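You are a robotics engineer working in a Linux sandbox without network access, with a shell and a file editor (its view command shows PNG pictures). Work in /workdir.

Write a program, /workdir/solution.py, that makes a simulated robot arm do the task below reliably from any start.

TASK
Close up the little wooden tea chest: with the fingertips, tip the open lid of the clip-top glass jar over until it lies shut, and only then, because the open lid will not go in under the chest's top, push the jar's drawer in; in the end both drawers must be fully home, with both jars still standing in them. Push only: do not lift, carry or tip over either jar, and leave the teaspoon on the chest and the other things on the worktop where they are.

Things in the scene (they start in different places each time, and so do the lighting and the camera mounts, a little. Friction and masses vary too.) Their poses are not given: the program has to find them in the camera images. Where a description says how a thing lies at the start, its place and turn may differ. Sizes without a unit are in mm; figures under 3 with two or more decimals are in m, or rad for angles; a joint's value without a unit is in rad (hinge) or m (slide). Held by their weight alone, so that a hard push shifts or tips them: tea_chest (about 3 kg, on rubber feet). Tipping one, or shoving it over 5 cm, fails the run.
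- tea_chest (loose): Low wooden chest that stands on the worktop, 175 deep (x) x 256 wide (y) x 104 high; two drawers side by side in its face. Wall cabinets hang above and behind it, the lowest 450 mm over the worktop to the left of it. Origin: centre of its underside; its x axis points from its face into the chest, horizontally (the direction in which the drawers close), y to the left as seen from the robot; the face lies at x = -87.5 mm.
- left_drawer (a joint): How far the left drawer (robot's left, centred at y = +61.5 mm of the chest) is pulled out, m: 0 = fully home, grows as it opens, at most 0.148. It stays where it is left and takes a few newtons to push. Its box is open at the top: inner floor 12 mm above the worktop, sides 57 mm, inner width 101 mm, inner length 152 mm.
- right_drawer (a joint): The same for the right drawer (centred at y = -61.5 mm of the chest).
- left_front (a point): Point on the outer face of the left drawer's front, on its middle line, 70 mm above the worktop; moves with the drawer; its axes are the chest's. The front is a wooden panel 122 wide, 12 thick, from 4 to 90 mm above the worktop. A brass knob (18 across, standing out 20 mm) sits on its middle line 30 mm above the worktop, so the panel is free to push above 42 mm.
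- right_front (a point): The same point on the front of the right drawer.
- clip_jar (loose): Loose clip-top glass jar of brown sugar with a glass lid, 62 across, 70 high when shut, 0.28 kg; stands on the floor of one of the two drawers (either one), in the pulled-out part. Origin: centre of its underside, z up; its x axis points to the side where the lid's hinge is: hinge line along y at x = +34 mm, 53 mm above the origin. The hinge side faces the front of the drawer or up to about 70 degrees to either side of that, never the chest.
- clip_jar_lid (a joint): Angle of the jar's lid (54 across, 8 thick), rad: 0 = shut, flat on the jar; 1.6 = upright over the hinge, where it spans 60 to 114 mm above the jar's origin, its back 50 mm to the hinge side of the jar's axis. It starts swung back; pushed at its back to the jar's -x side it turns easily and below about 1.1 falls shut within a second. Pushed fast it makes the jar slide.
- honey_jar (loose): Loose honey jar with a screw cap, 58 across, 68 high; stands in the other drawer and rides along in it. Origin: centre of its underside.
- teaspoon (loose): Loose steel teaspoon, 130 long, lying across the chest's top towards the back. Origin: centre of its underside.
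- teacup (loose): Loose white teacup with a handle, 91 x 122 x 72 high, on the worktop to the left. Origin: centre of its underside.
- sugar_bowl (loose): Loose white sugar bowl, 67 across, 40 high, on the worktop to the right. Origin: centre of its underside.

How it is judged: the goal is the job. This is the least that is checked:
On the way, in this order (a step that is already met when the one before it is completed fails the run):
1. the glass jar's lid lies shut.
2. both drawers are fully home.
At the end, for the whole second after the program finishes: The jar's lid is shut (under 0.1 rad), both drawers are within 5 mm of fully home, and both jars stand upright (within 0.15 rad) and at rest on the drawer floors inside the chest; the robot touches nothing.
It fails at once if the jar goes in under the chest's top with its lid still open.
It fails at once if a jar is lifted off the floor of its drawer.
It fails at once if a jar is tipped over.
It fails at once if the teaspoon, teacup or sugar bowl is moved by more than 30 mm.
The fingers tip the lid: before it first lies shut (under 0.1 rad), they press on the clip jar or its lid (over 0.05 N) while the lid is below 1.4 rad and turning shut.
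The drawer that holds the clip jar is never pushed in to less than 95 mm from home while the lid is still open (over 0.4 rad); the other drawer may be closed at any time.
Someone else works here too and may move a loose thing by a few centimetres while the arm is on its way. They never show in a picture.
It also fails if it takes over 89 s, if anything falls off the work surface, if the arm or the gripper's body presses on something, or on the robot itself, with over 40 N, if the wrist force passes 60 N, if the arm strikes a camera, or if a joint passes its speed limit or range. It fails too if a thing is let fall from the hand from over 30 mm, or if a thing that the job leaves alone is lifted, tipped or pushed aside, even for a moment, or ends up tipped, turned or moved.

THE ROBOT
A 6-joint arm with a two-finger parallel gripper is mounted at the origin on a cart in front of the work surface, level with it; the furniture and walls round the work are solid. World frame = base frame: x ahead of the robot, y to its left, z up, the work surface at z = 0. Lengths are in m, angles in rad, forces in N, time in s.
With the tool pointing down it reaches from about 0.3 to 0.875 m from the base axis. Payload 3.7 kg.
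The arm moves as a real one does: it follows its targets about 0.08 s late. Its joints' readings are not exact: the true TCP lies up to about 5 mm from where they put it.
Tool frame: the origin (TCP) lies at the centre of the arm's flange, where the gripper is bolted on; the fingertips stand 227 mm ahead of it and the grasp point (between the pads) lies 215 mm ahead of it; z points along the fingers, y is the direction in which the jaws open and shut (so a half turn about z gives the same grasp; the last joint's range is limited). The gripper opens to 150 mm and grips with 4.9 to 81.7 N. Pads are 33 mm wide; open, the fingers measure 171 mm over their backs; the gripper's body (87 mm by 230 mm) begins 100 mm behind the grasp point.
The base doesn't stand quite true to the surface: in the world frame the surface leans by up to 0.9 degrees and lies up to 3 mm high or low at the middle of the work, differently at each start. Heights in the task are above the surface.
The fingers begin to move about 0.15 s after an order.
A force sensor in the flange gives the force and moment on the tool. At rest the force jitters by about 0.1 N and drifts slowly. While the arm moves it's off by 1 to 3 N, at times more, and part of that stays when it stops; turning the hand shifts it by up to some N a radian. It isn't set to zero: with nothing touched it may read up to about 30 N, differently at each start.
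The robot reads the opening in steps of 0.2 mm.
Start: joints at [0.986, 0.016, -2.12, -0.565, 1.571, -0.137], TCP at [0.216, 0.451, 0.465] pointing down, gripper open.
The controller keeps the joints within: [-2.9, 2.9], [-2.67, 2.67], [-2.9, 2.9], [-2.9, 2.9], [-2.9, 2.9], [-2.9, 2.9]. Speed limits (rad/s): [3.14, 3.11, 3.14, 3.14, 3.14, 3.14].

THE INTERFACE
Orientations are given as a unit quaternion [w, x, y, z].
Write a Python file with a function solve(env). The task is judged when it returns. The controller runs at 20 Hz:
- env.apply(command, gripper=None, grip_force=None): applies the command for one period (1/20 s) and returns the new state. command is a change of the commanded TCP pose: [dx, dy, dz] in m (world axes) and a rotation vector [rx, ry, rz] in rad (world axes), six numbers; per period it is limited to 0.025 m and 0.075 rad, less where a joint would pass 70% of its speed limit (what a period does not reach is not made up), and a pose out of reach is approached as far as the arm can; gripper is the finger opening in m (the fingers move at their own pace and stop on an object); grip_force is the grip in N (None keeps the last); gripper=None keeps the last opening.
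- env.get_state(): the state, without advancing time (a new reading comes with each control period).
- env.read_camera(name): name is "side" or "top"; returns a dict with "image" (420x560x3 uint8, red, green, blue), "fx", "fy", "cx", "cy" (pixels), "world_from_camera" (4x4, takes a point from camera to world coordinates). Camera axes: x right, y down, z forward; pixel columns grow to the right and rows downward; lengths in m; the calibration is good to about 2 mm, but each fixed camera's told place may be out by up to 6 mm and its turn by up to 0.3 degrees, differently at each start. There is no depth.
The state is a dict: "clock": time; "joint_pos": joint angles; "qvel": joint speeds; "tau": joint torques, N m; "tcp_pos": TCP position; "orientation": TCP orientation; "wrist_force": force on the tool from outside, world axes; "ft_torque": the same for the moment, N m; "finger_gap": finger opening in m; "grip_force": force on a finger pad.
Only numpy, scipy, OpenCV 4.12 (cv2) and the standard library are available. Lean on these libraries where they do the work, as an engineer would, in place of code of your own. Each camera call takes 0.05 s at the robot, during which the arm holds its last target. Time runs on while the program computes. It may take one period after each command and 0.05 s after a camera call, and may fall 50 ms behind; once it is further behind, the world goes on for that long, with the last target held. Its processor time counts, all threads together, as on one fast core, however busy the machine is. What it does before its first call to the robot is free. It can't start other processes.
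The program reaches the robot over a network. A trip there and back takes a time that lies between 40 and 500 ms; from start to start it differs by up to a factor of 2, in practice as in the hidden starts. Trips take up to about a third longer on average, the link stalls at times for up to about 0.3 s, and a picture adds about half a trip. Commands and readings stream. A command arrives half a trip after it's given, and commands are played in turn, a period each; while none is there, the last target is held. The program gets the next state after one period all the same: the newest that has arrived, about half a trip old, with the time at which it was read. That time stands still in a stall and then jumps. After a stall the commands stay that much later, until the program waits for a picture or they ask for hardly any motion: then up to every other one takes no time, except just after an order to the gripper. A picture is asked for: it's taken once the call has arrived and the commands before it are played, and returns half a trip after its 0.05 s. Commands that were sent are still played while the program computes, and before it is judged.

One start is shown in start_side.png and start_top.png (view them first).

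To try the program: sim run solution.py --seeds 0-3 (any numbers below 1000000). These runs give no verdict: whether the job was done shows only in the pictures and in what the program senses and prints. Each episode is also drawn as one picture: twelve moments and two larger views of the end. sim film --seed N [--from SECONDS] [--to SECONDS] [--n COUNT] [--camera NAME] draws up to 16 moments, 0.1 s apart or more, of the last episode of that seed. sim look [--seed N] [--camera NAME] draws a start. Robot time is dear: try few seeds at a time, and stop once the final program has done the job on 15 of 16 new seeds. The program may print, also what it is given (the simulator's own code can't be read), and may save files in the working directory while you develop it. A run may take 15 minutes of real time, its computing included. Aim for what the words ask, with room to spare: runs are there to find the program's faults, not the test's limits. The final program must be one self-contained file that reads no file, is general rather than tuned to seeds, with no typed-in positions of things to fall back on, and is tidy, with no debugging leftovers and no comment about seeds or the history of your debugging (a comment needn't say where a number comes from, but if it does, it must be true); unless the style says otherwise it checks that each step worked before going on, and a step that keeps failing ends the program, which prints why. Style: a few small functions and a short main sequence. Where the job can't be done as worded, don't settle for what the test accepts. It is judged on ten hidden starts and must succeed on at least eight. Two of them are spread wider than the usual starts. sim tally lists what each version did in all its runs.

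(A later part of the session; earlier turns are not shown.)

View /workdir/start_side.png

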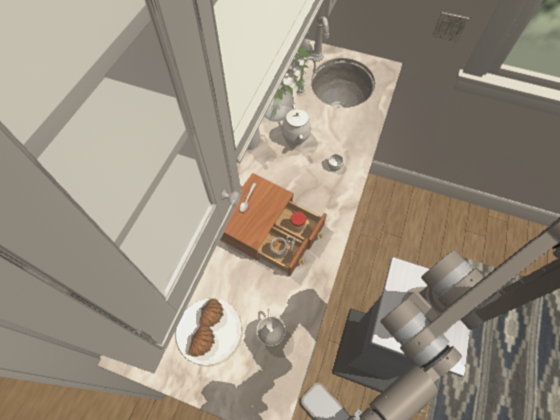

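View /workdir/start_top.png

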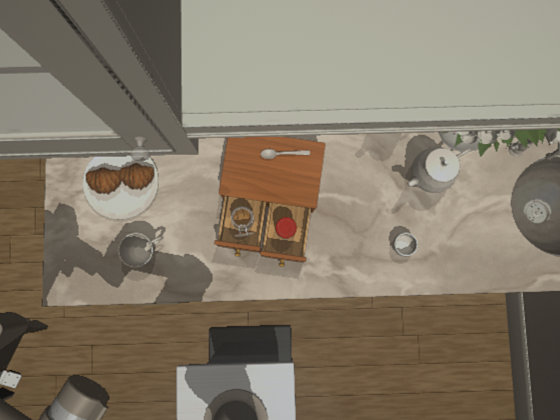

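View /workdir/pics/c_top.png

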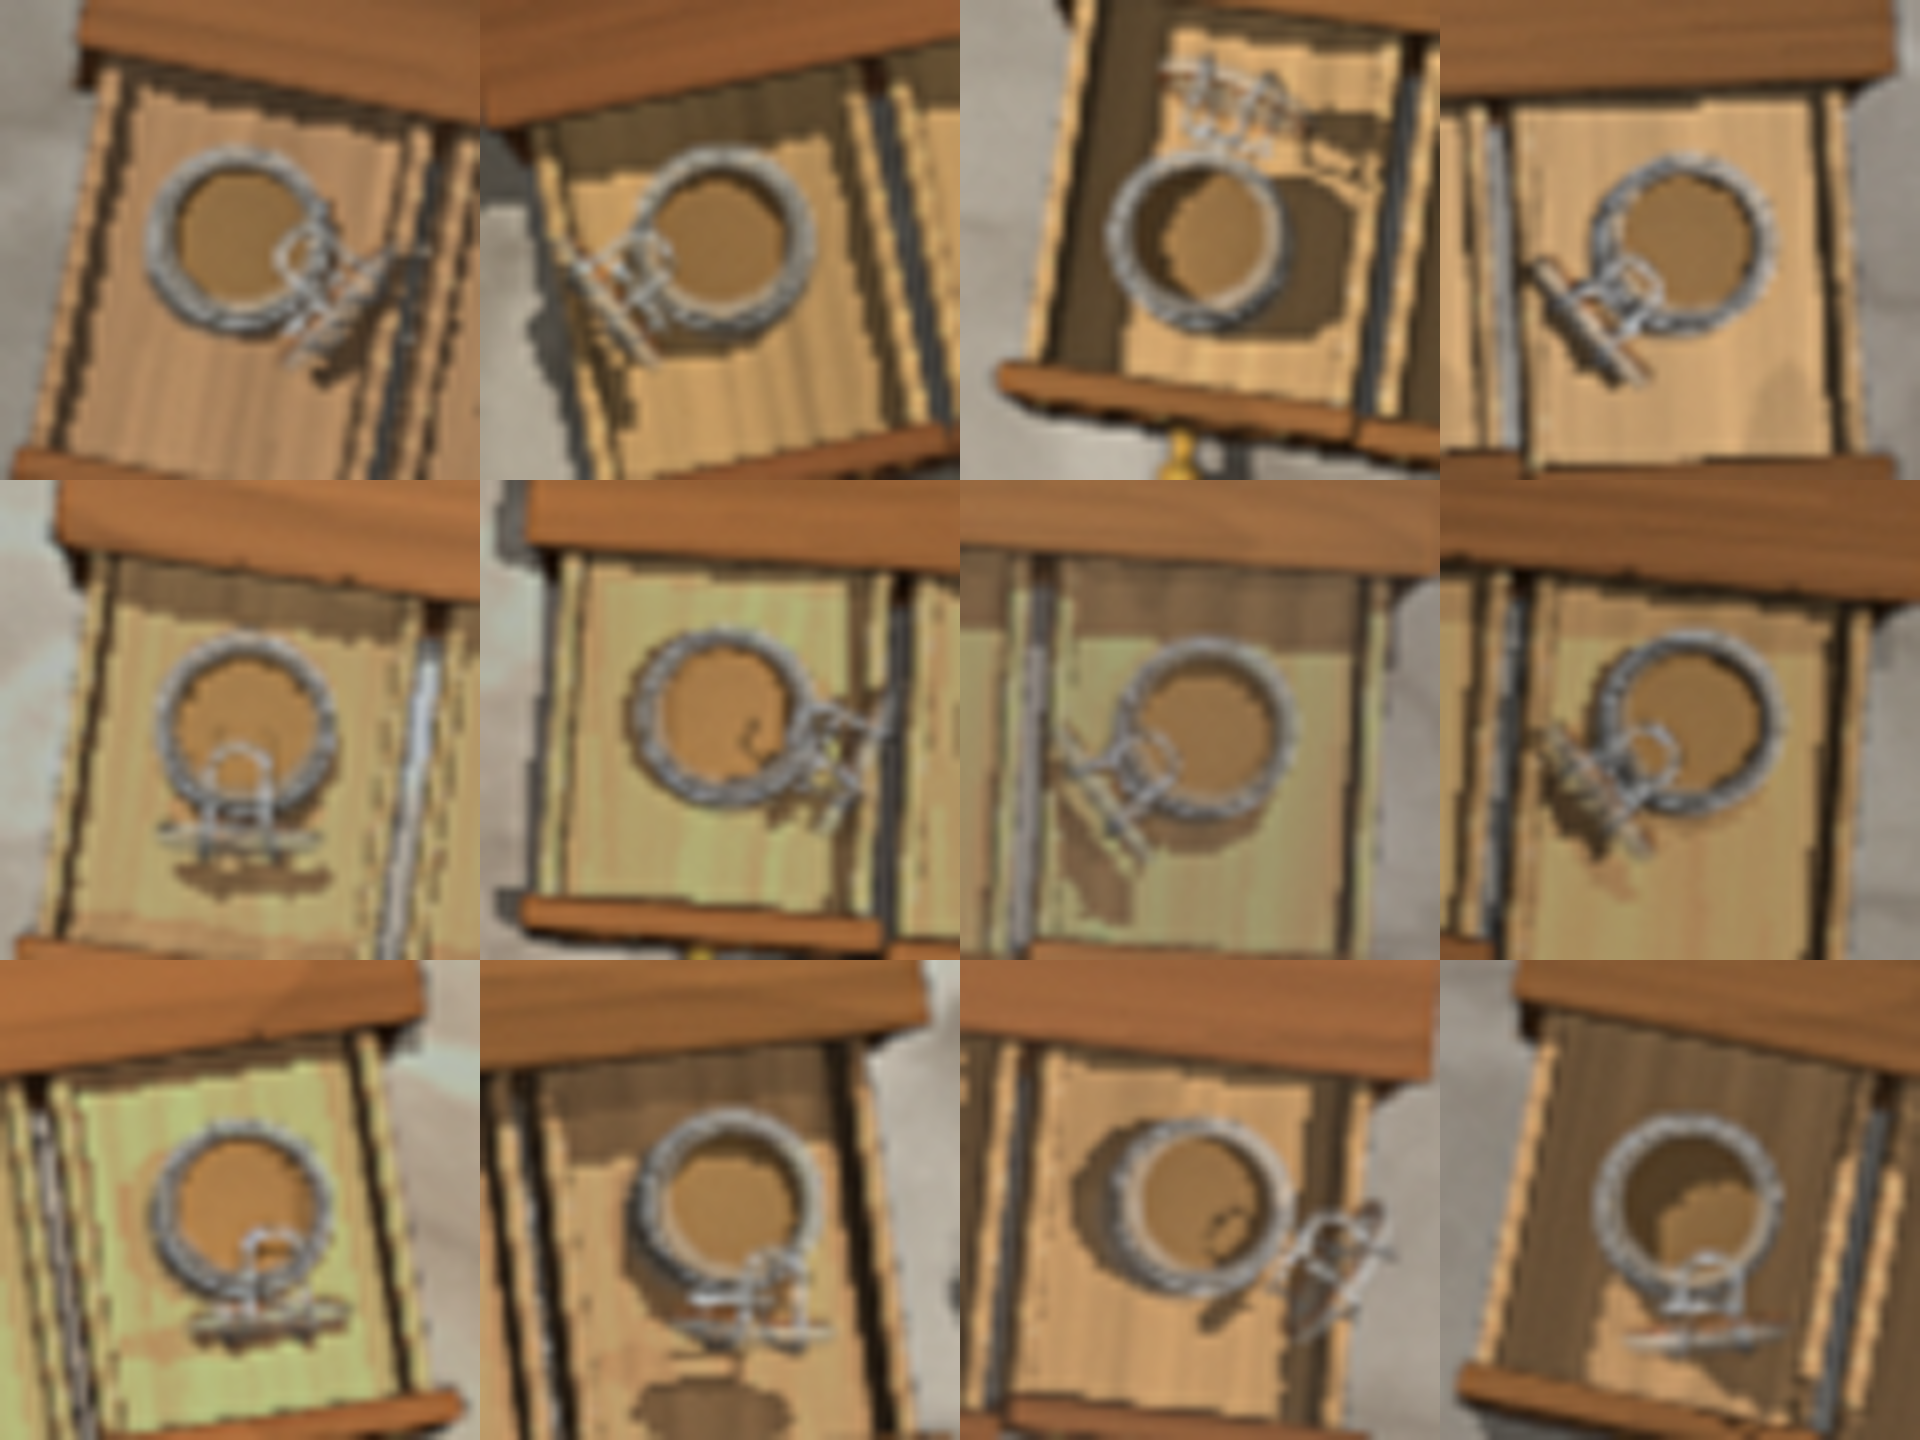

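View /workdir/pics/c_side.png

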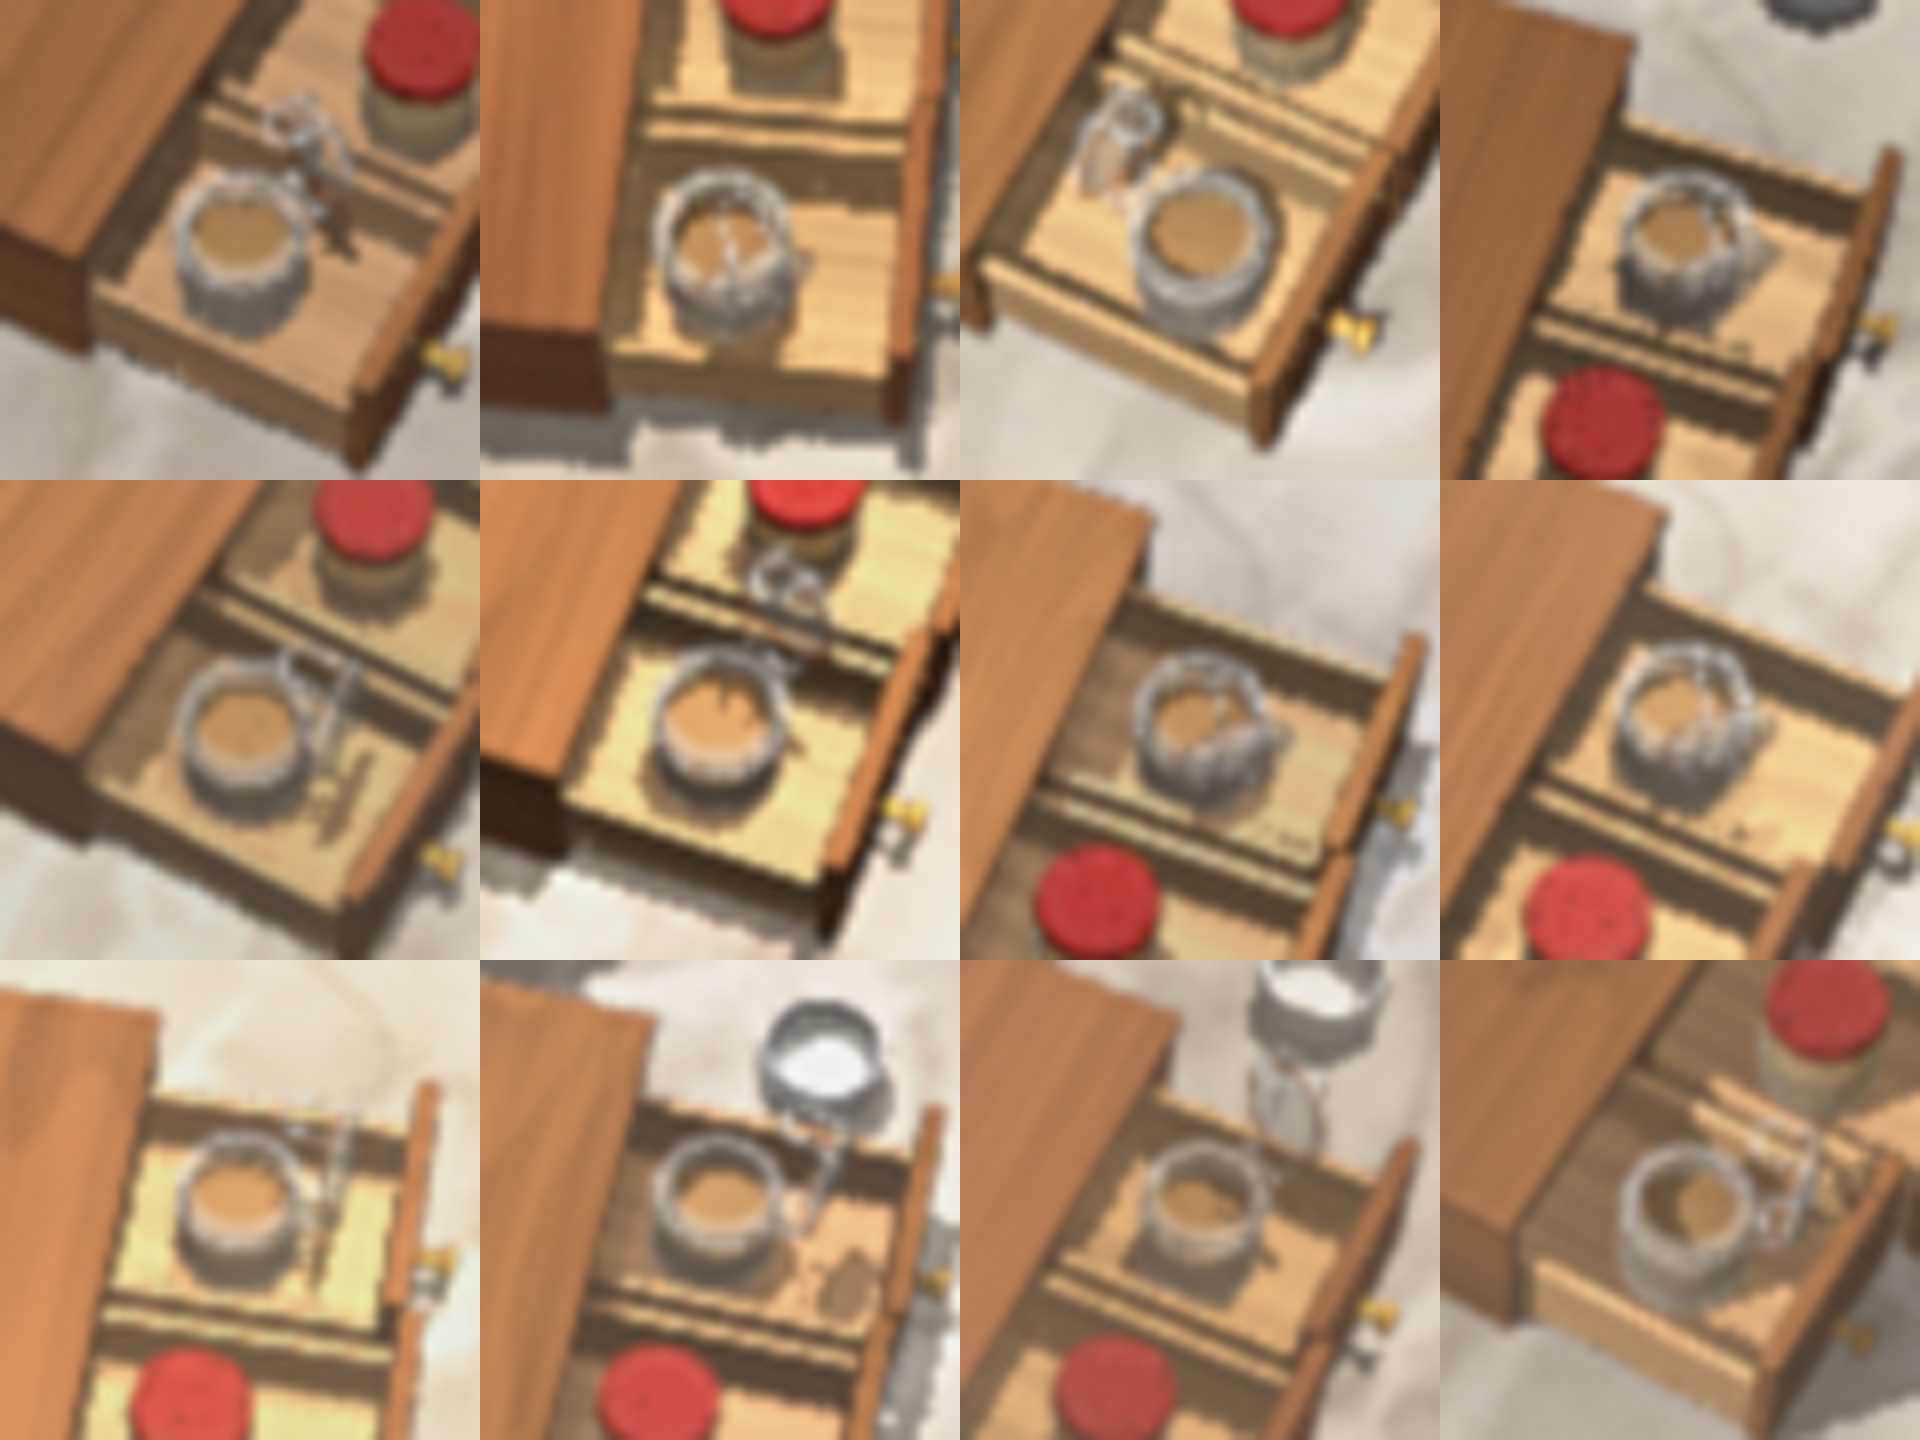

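```bash
cd /workdir; cat > util.py <<'E'
import pickle,cv2,numpy as np
def proj(c,P):
    T=np.linalg.inv(c['world_from_camera']);q=np.asarray(P,float)@T[:3,:3].T+T[:3,3]
    return np.stack([c['fx']*q[...,0]/q[...,2]+c['cx'],c['fy']*q[...,1]/q[...,2]+c['cy']],-1)
def ray(c,u,v):
    T=c['world_from_camera'];return T[:3,3],T[:3,:3]@np.array([(u-c['cx'])/c['fx'],(v-c['cy'])/c['fy'],1])
def back(c,u,v,z):
    o,d=ray(c,u,v);return o+d*(z-o[2])/d[2]
def load(n): return pickle.load(open(f'data/g{n}.pkl','rb'))
E
python3 -c "
from util import *
d=load(0)
cv2.imwrite('pics/a.png',np.vstack([cv2.resize(d[c]['image'][...,::-1],None,fx=2,fy=2,interpolation=cv2.INTER_CUBIC) for c in('top','side')]))
"
```

View /workdir/pics/a.png

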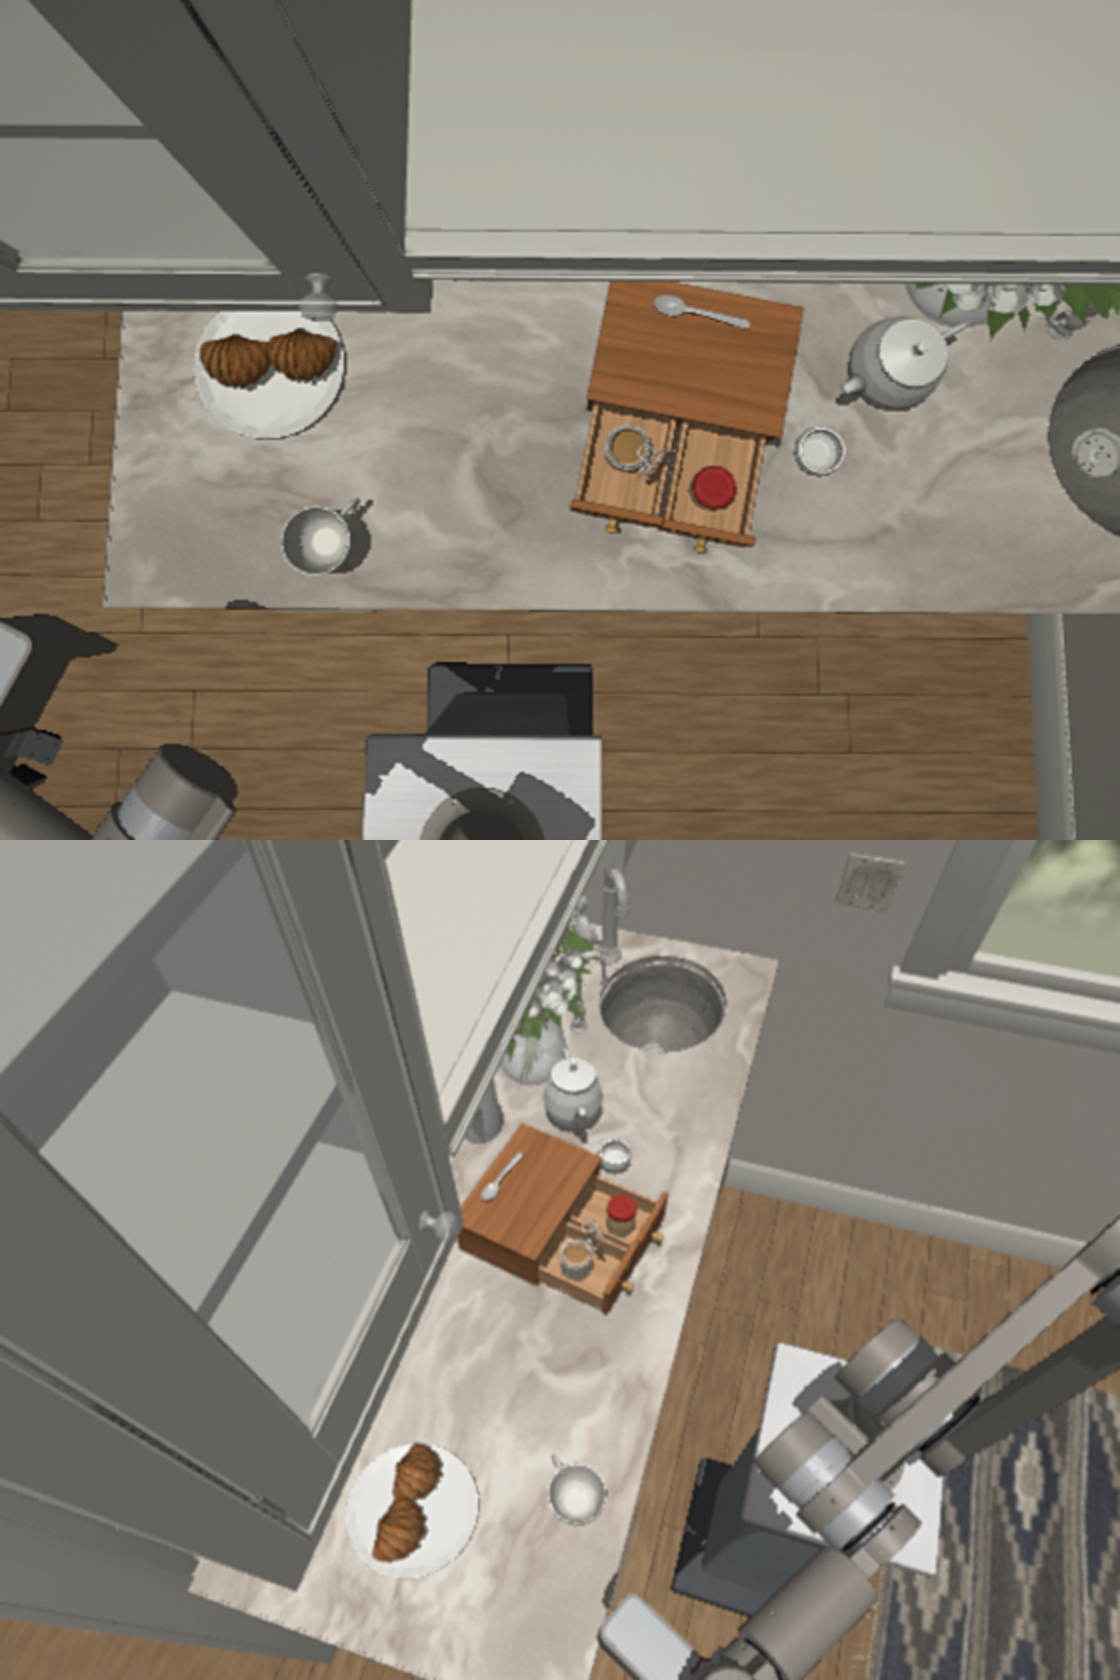

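```bash
cd /workdir; cat > t.py <<'E'
from util import *
np.set_printoptions(precision=3,suppress=True)
d=load(0);t,s=d['top'],d['side']
def tri(a,b):
    o1,d1=ray(t,a[0]/2,a[1]/2);o2,d2=ray(s,b[0]/2,(b[1]-840)/2)
    k=np.linalg.lstsq(np.c_[d1,-d2],o2-o1,rcond=None)[0];return o1+k[0]*d1,o2+k[1]*d2
print('knob',tri((318,303),(448,1224)))
print('left cab corner',back(t,216,156,.45), back(t,0,155,.45),back(s,149,374,.45))
for z in(.45,.5,.55,.6,.65,.7,.75,.8):print(z,back(t,300,140,z),back(s,226,158,z),back(s,300,20,z))
print('chest corners',tri((588,402),(530,1254)),tri((783,437),(601,1160)),tri((803,308),(526,1126)))
print('worktop edge',back(t,280,305,0))
E
python3 t.py
```

```text
knob (array([0.605, 0.103, 0.57 ]), array([0.593, 0.101, 0.566]))
left cab corner [0.628 0.022 0.45 ] [0.63  0.444 0.45 ] [0.62  0.477 0.45 ]
0.45 [ 0.66  -0.142  0.45 ] [ 0.67  -0.063  0.45 ] [ 0.645 -0.678  0.45 ]
0.5 [ 0.646 -0.14   0.5  ] [ 0.65  -0.029  0.5  ] [ 0.626 -0.605  0.5  ]
0.55 [ 0.631 -0.138  0.55 ] [0.629 0.005 0.55 ] [ 0.607 -0.533  0.55 ]
0.6 [ 0.616 -0.136  0.6  ] [0.608 0.038 0.6  ] [ 0.588 -0.461  0.6  ]
0.65 [ 0.602 -0.134  0.65 ] [0.587 0.072 0.65 ] [ 0.569 -0.389  0.65 ]
0.7 [ 0.587 -0.132  0.7  ] [0.567 0.106 0.7  ] [ 0.549 -0.317  0.7  ]
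0.75 [ 0.572 -0.13   0.75 ] [0.546 0.139 0.75 ] [ 0.53  -0.245  0.75 ]
0.8 [ 0.558 -0.128  0.8  ] [0.525 0.173 0.8  ] [ 0.511 -0.173  0.8  ]
chest corners (array([ 0.598, -0.139,  0.1  ]), array([ 0.605, -0.138,  0.101])) (array([ 0.557, -0.403,  0.059]), array([ 0.55 , -0.404,  0.058])) (array([ 0.733, -0.433,  0.07 ]), array([ 0.716, -0.435,  0.066]))
worktop edge [ 0.323 -0.102  0.   ]
```

```bash
cd /workdir; cat > explore.py <<'E'
import numpy as np, pickle
from scipy.spatial.transform import Rotation as R
def rot(s): return R.from_quat(np.roll(s['orientation'],-1))
def solve(env):
    s=env.get_state();p=s['tcp_pos'].copy();r=rot(s);log=[];pics=[]
    def go(tip,yaw,tilt,extra=0):
        nonlocal p,r
        r1=R.from_euler('ZYZ',[yaw,-tilt,extra])*R.from_euler('x',np.pi)
        p1=np.array(tip)-r1.apply([0,0,.227]);dr=(r1*r.inv()).as_rotvec();dp=p1-p
        n=int(max(np.linalg.norm(dp)/.008,np.linalg.norm(dr)/.025,8))
        u=np.diff((1-np.cos(np.linspace(0,np.pi,n+1)))/2)
        for k in u: log.append(env.apply(np.r_[dp*k,dr*k],gripper=0.0))
        p,r=p1,r1
        for k in range(8): log.append(env.apply(np.zeros(6)))
        s=log[-1];print(s['clock'],s['joint_pos'].round(2),(s['tcp_pos']-p).round(4),s['wrist_force'].round(2))
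        pics.append({c:env.read_camera(c) for c in('top','side')}|{'s':s})
    go([.40,.2,.24],.4,0)
    go([.42,-.05,.2],0,0)
    go([.48,-.2,.17],0,.35)
    go([.45,-.2,.2],0,.6)
    go([.48,-.2,.17],0,.2,1.57)
    pickle.dump((log,pics),open('explore.pkl','wb'))
E
sim run explore.py --seeds 0
python3 -c "
from util import *
log,pics=pickle.load(open('explore.pkl','rb'))
cv2.imwrite('pics/a.png',np.vstack([np.hstack([p[c]['image'][...,::-1] for c in('top','side')]) for p in pics]))
"
```

View /workdir/pics/a.png

```text
seed 0: ran (13.47 s)
  peaks (forces smoothed over 0.04 s; joint_speed as a share of its limit): {'wrist_N': 1.32, 'joint_speed': 0.47}
  printed:
    2.25 [ 0.31 -0.12 -2.24 -0.55  1.57 -0.09] [-0.      0.0001  0.0005] [ 4.8   3.61 -7.85]
    4.6167 [-0.28 -0.11 -2.38 -0.7   1.57 -0.28] [-0.0002  0.0001  0.0005] [ 5.16  0.96 -7.88]
    6.3833 [-0.64  0.26 -2.51 -1.49  1.78 -0.61] [0.0001 0.0003 0.0007] [ 6.    1.37 -5.86]
    7.7 [-0.79  0.36 -2.75 -1.99  1.98 -0.69] [0.0003 0.0001 0.0009] [ 5.94  1.55 -5.03]
    11.7083 [-0.59  0.19 -2.38 -1.17  1.68 -2.15] [0.0001 0.0002 0.0006] [-0.11  4.7  -7.51]
seed 0 drawn, picture: /workdir/pics/film_13_0.png
1 run
```

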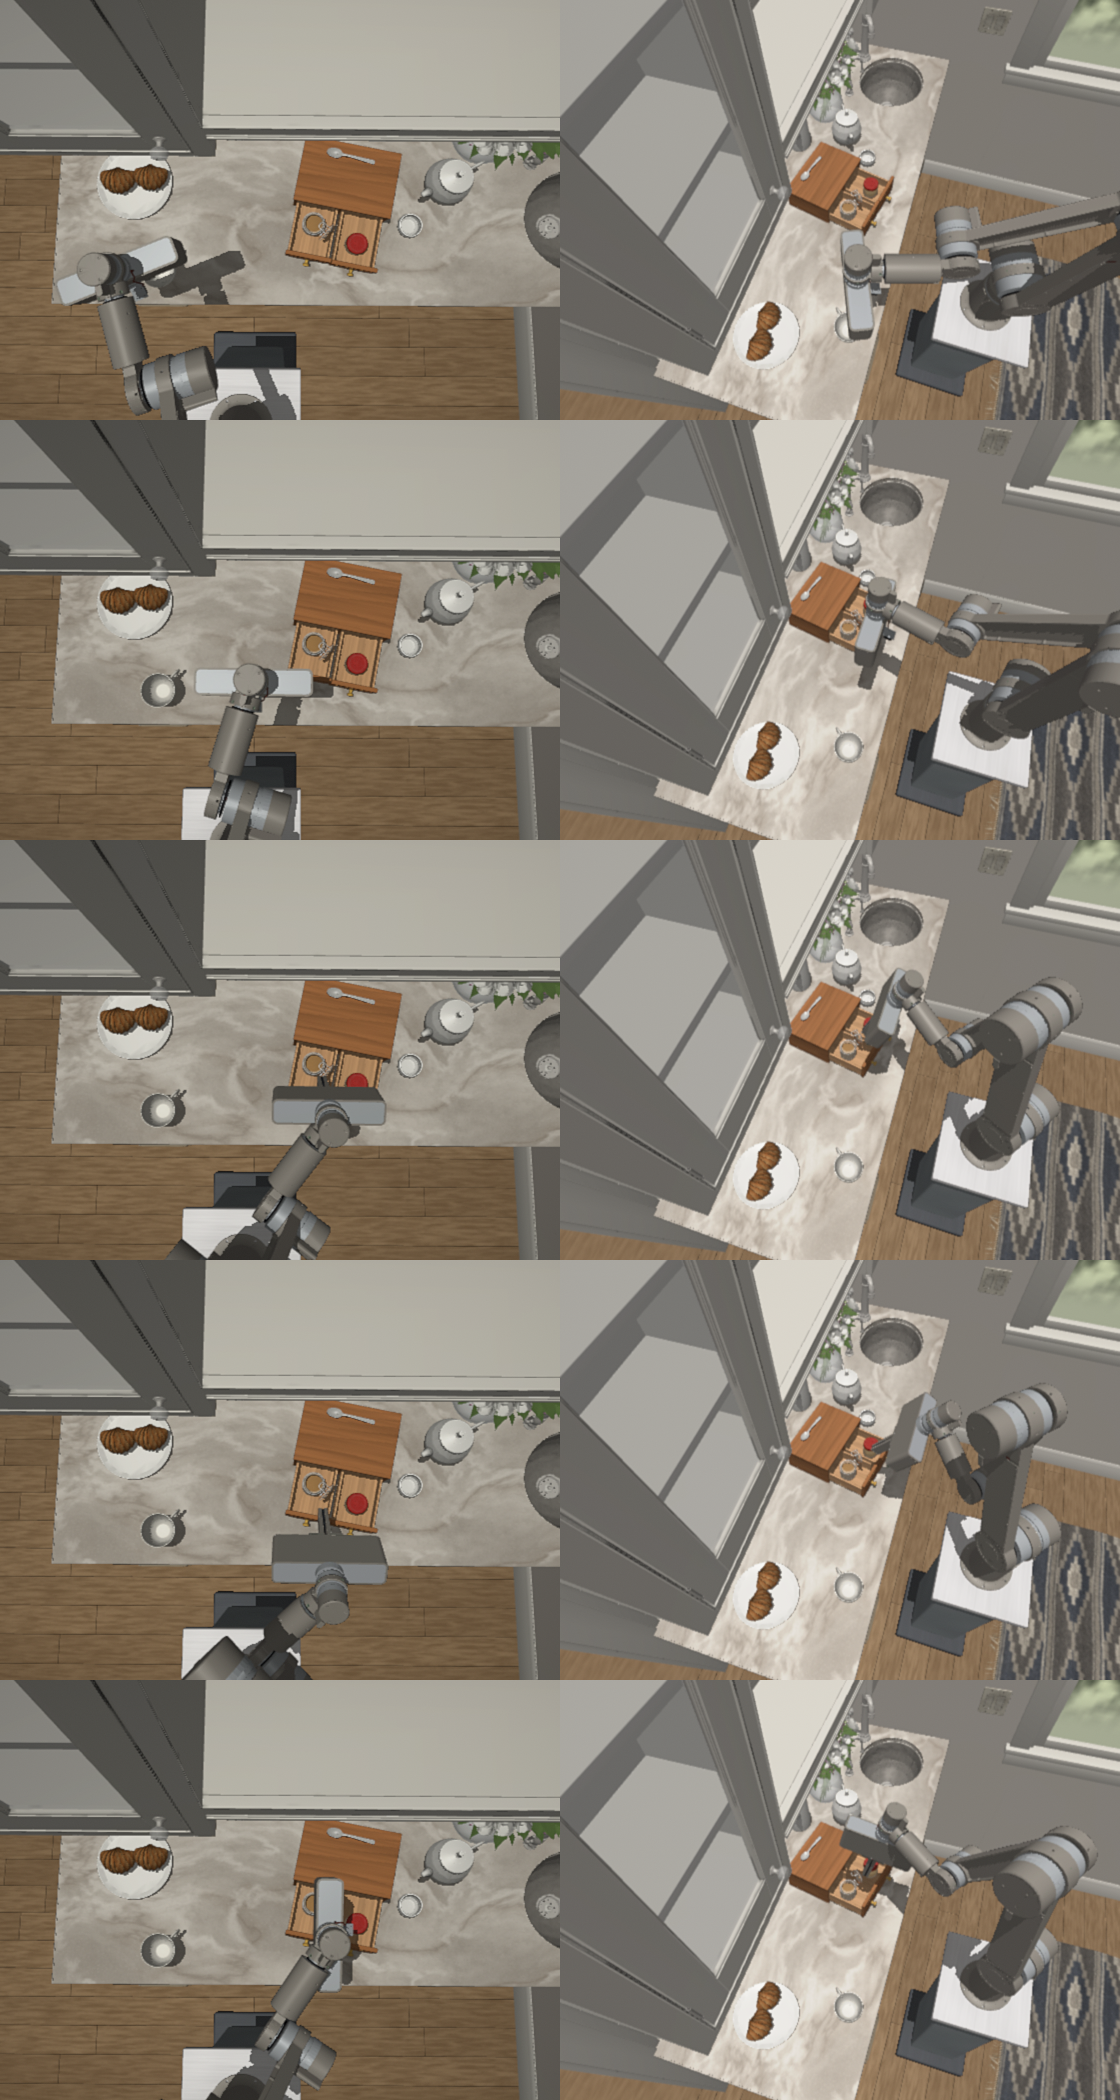

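```bash
cd /workdir; cat > kin.py <<'E'
from util import *
from scipy.spatial.transform import Rotation as R
from scipy.optimize import least_squares
np.set_printoptions(precision=4,suppress=True)
def fk(q,p,sg,full=False):
    d1,a2,a3,d4,d5,d6=p
    r=R.from_euler('z',q[0]);P=[np.array([0,0,d1])]
    r=r*R.from_euler('y',sg[0]*q[1]);P.append(P[-1]+r.apply([0,0,a2]))
    r=r*R.from_euler('y',sg[1]*q[2]);P.append(P[-1]+r.apply([0,0,a3]))
    r=r*R.from_euler('y',sg[2]*q[3]);P.append(P[-1]+r.apply([0,d4,0]));P.append(P[-1]+r.apply([0,0,d5]))
    r=r*R.from_euler('z',sg[3]*q[4]);P.append(P[-1]+r.apply([0,d6,0]))
    return (np.array(P),r) if full else P[-1]
if __name__=='__main__':
    import itertools
    log,pics=pickle.load(open('explore.pkl','rb'))
    L=log[::6]
    for sg in itertools.product([1,-1],repeat=4):
        f=lambda p:np.concatenate([fk(s['joint_pos'],p,sg)-s['tcp_pos'] for s in L])
        o=least_squares(f,[.2,.5,.5,.1,.1,.1]);print(sg,o.x,np.std(o.fun))
    F=np.array([[s['clock'],*s['wrist_force'],*s['tcp_pos']] for s in log]);print(F[40:130:2])
    t=[]
    for i,c,u,v in((2,'top',325,250),(3,'top',325,265),(3,'side',325,180),(4,'side',315,180),(1,'side',310,230),(0,'side',300,290)):
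        t.append(cv2.resize(pics[i][c]['image'][v-40:v+40,u-40:u+40,::-1],None,fx=6,fy=6,interpolation=cv2.INTER_CUBIC))
    cv2.imwrite('pics/a.png',np.vstack([np.hstack(t[:3]),np.hstack(t[3:])]))
E
python3 kin.py
```

View /workdir/pics/a.png

```text
(1, 1, 1, 1) [ 0.256  -0.2915 -0.7123  0.0638  0.0333 -0.082 ] 0.032063936992271384
(1, 1, 1, -1) [ 0.2034 -0.2378 -0.6896  0.0839  0.0193  0.0635] 0.03371616326203253
(1, 1, -1, 1) [ 0.2199 -0.2087 -0.535   0.0671 -0.0557 -0.0576] 0.03006326933805357
(1, 1, -1, -1) [ 0.0828  0.0307 -0.5057  0.0712 -0.0839 -0.0283] 0.03042834260353149
(1, -1, 1, 1) [ 0.2746  0.4156  0.3268  0.0682  0.2126 -0.0499] 9.474363109793695e-11
(1, -1, 1, -1) [ 0.1205  0.4657  0.3093  0.0691  0.2327 -0.0431] 0.002305270863517483
(1, -1, -1, 1) [ 0.0496  1.009   0.8282  0.0512  0.0577 -0.1729] 0.02850136709186663
(1, -1, -1, -1) [-0.004   1.0569  0.802   0.0961  0.0707  0.1515] 0.032764281964151966
(-1, 1, 1, 1) [ 0.7087 -1.0026 -0.9598  0.0343 -0.0698 -0.2944] 0.045001490510575844
(-1, 1, 1, -1) [ 0.7623 -1.0505 -0.9336  0.1129 -0.0828  0.273 ] 0.049810165996043244
(-1, 1, -1, 1) [ 0.5425 -0.1788 -0.1303  0.0737 -0.3504 -0.0101] 0.016122484187893096
(-1, 1, -1, -1) [ 0.6966 -0.229  -0.1128  0.0636 -0.3705 -0.0829] 0.01430260039995515
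(-1, -1, 1, 1) [ 0.5635  0.4769  0.7188  0.0608 -0.0911 -0.1037] 0.030695685705562033
(-1, -1, 1, -1) [ 0.7005  0.2375  0.6896  0.0776 -0.063   0.0178] 0.03219200698557749
(-1, -1, -1, 1) [ 0.6898  0.1029  0.5349  0.0831 -0.0204  0.0575] 0.03129880675749048
(-1, -1, -1, -1) [ 0.7424  0.0492  0.5122  0.0646 -0.0064 -0.076 ] 0.029715382021144595
[[ 2.      5.4065  2.8772 -7.4577  0.3996  0.2003  0.4676]
 [ 2.1     5.0085  3.397  -7.7539  0.3999  0.2001  0.4675]
 [ 2.2     4.8426  3.5021 -7.8322  0.4     0.2001  0.4675]
 [ 2.7167  4.8708  3.6943 -7.8927  0.4001  0.2001  0.4676]
 [ 2.8167  5.061   3.2603 -8.0031  0.4001  0.2001  0.4676]
 [ 2.9167  5.4719  4.189  -7.5636  0.4005  0.1991  0.4676]
 [ 3.0167  4.6945  2.7896 -6.9245  0.4011  0.1936  0.4663]
 [ 3.1167  5.3952  3.4051 -7.5964  0.4018  0.1828  0.4644]
 [ 3.2167  4.9468  2.6409 -6.294   0.4029  0.1674  0.4621]
 [ 3.3167  5.5425  2.0402 -7.0013  0.4044  0.1485  0.4592]
 [ 3.4167  4.4604  2.4901 -6.9736  0.4061  0.1266  0.4558]
 [ 3.5167  5.6258  2.9529 -7.8744  0.408   0.1026  0.452 ]
 [ 3.6167  5.0876  1.4741 -8.315   0.4099  0.0775  0.448 ]
 [ 3.7167  5.249   1.539  -7.696   0.4116  0.0523  0.4446]
 [ 3.8167  7.1014  1.3699 -7.0461  0.4134  0.028   0.4411]
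 [ 3.9167  5.7965  1.8972 -8.0385  0.4152  0.0056  0.4375]
 [ 4.0167  5.3187  2.4317 -6.9134  0.4167 -0.014   0.4342]
 [ 4.1167  6.5409 -0.0217 -7.1562  0.418  -0.03    0.4316]
 [ 4.2167  6.6788  0.5002 -6.731   0.4189 -0.0415  0.4296]
 [ 4.3167  5.8149  0.973  -7.9183  0.4195 -0.0481  0.4279]
 [ 4.4167  5.3811  1.1433 -7.9792  0.4197 -0.0499  0.4273]
 [ 4.5167  5.275   1.145  -7.9306  0.4198 -0.0499  0.4273]
 [ 4.6167  5.1615  0.9587 -7.8811  0.4198 -0.0499  0.4275]
 [ 5.1333  5.1053  1.0166 -7.744   0.4201 -0.0498  0.4276]
 [ 5.2333  5.6298  1.5915 -7.2041  0.4203 -0.0502  0.4281]
 [ 5.3333  5.4305  2.4889 -7.3035  0.42   -0.0556  0.4278]
 [ 5.4333  5.7696  1.4835 -6.9595  0.4184 -0.0686  0.4241]
 [ 5.5333  5.9463  1.5019 -6.3684  0.4161 -0.0878  0.4182]
 [ 5.6333  4.7893  2.131  -6.3539  0.4133 -0.1111  0.4111]
 [ 5.7333  6.3315  0.6234 -4.6302  0.4104 -0.1359  0.4034]
 [ 5.8333  6.3489  0.5446 -6.5241  0.4076 -0.1595  0.3958]
 [ 5.9333  6.5975  0.9875 -5.5984  0.4053 -0.1793  0.3894]
 [ 6.0333  5.9533  0.6697 -5.8232  0.4035 -0.1932  0.3847]
 [ 6.1333  5.2688  0.3827 -6.5611  0.4025 -0.1994  0.3823]
 [ 6.2333  5.8622  0.8685 -5.7499  0.4024 -0.1999  0.3828]
 [ 6.3333  5.8608  1.2947 -5.8755  0.4023 -0.1998  0.3836]
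 [ 6.85    6.0497  1.316  -5.6864  0.4023 -0.1997  0.3841]
 [ 6.95    5.5961  1.2199 -6.1244  0.4023 -0.1997  0.3842]
 [ 7.05    6.9176  0.5596 -5.3099  0.398  -0.1994  0.3869]
 [ 7.15    6.8225  1.1308 -4.4108  0.3815 -0.1991  0.3886]
 [ 7.25    5.3828  0.9176 -6.3167  0.3572 -0.199   0.3888]
 [ 7.35    5.1577  1.0717 -4.0684  0.335  -0.1992  0.3884]
 [ 7.45    4.7034  0.7542 -5.2861  0.3233 -0.1998  0.3874]
 [ 7.55    6.073   1.6161 -4.5231  0.3218 -0.2     0.3877]
 [ 7.65    6.0018  1.2838 -4.8762  0.3221 -0.2     0.3882]]
```

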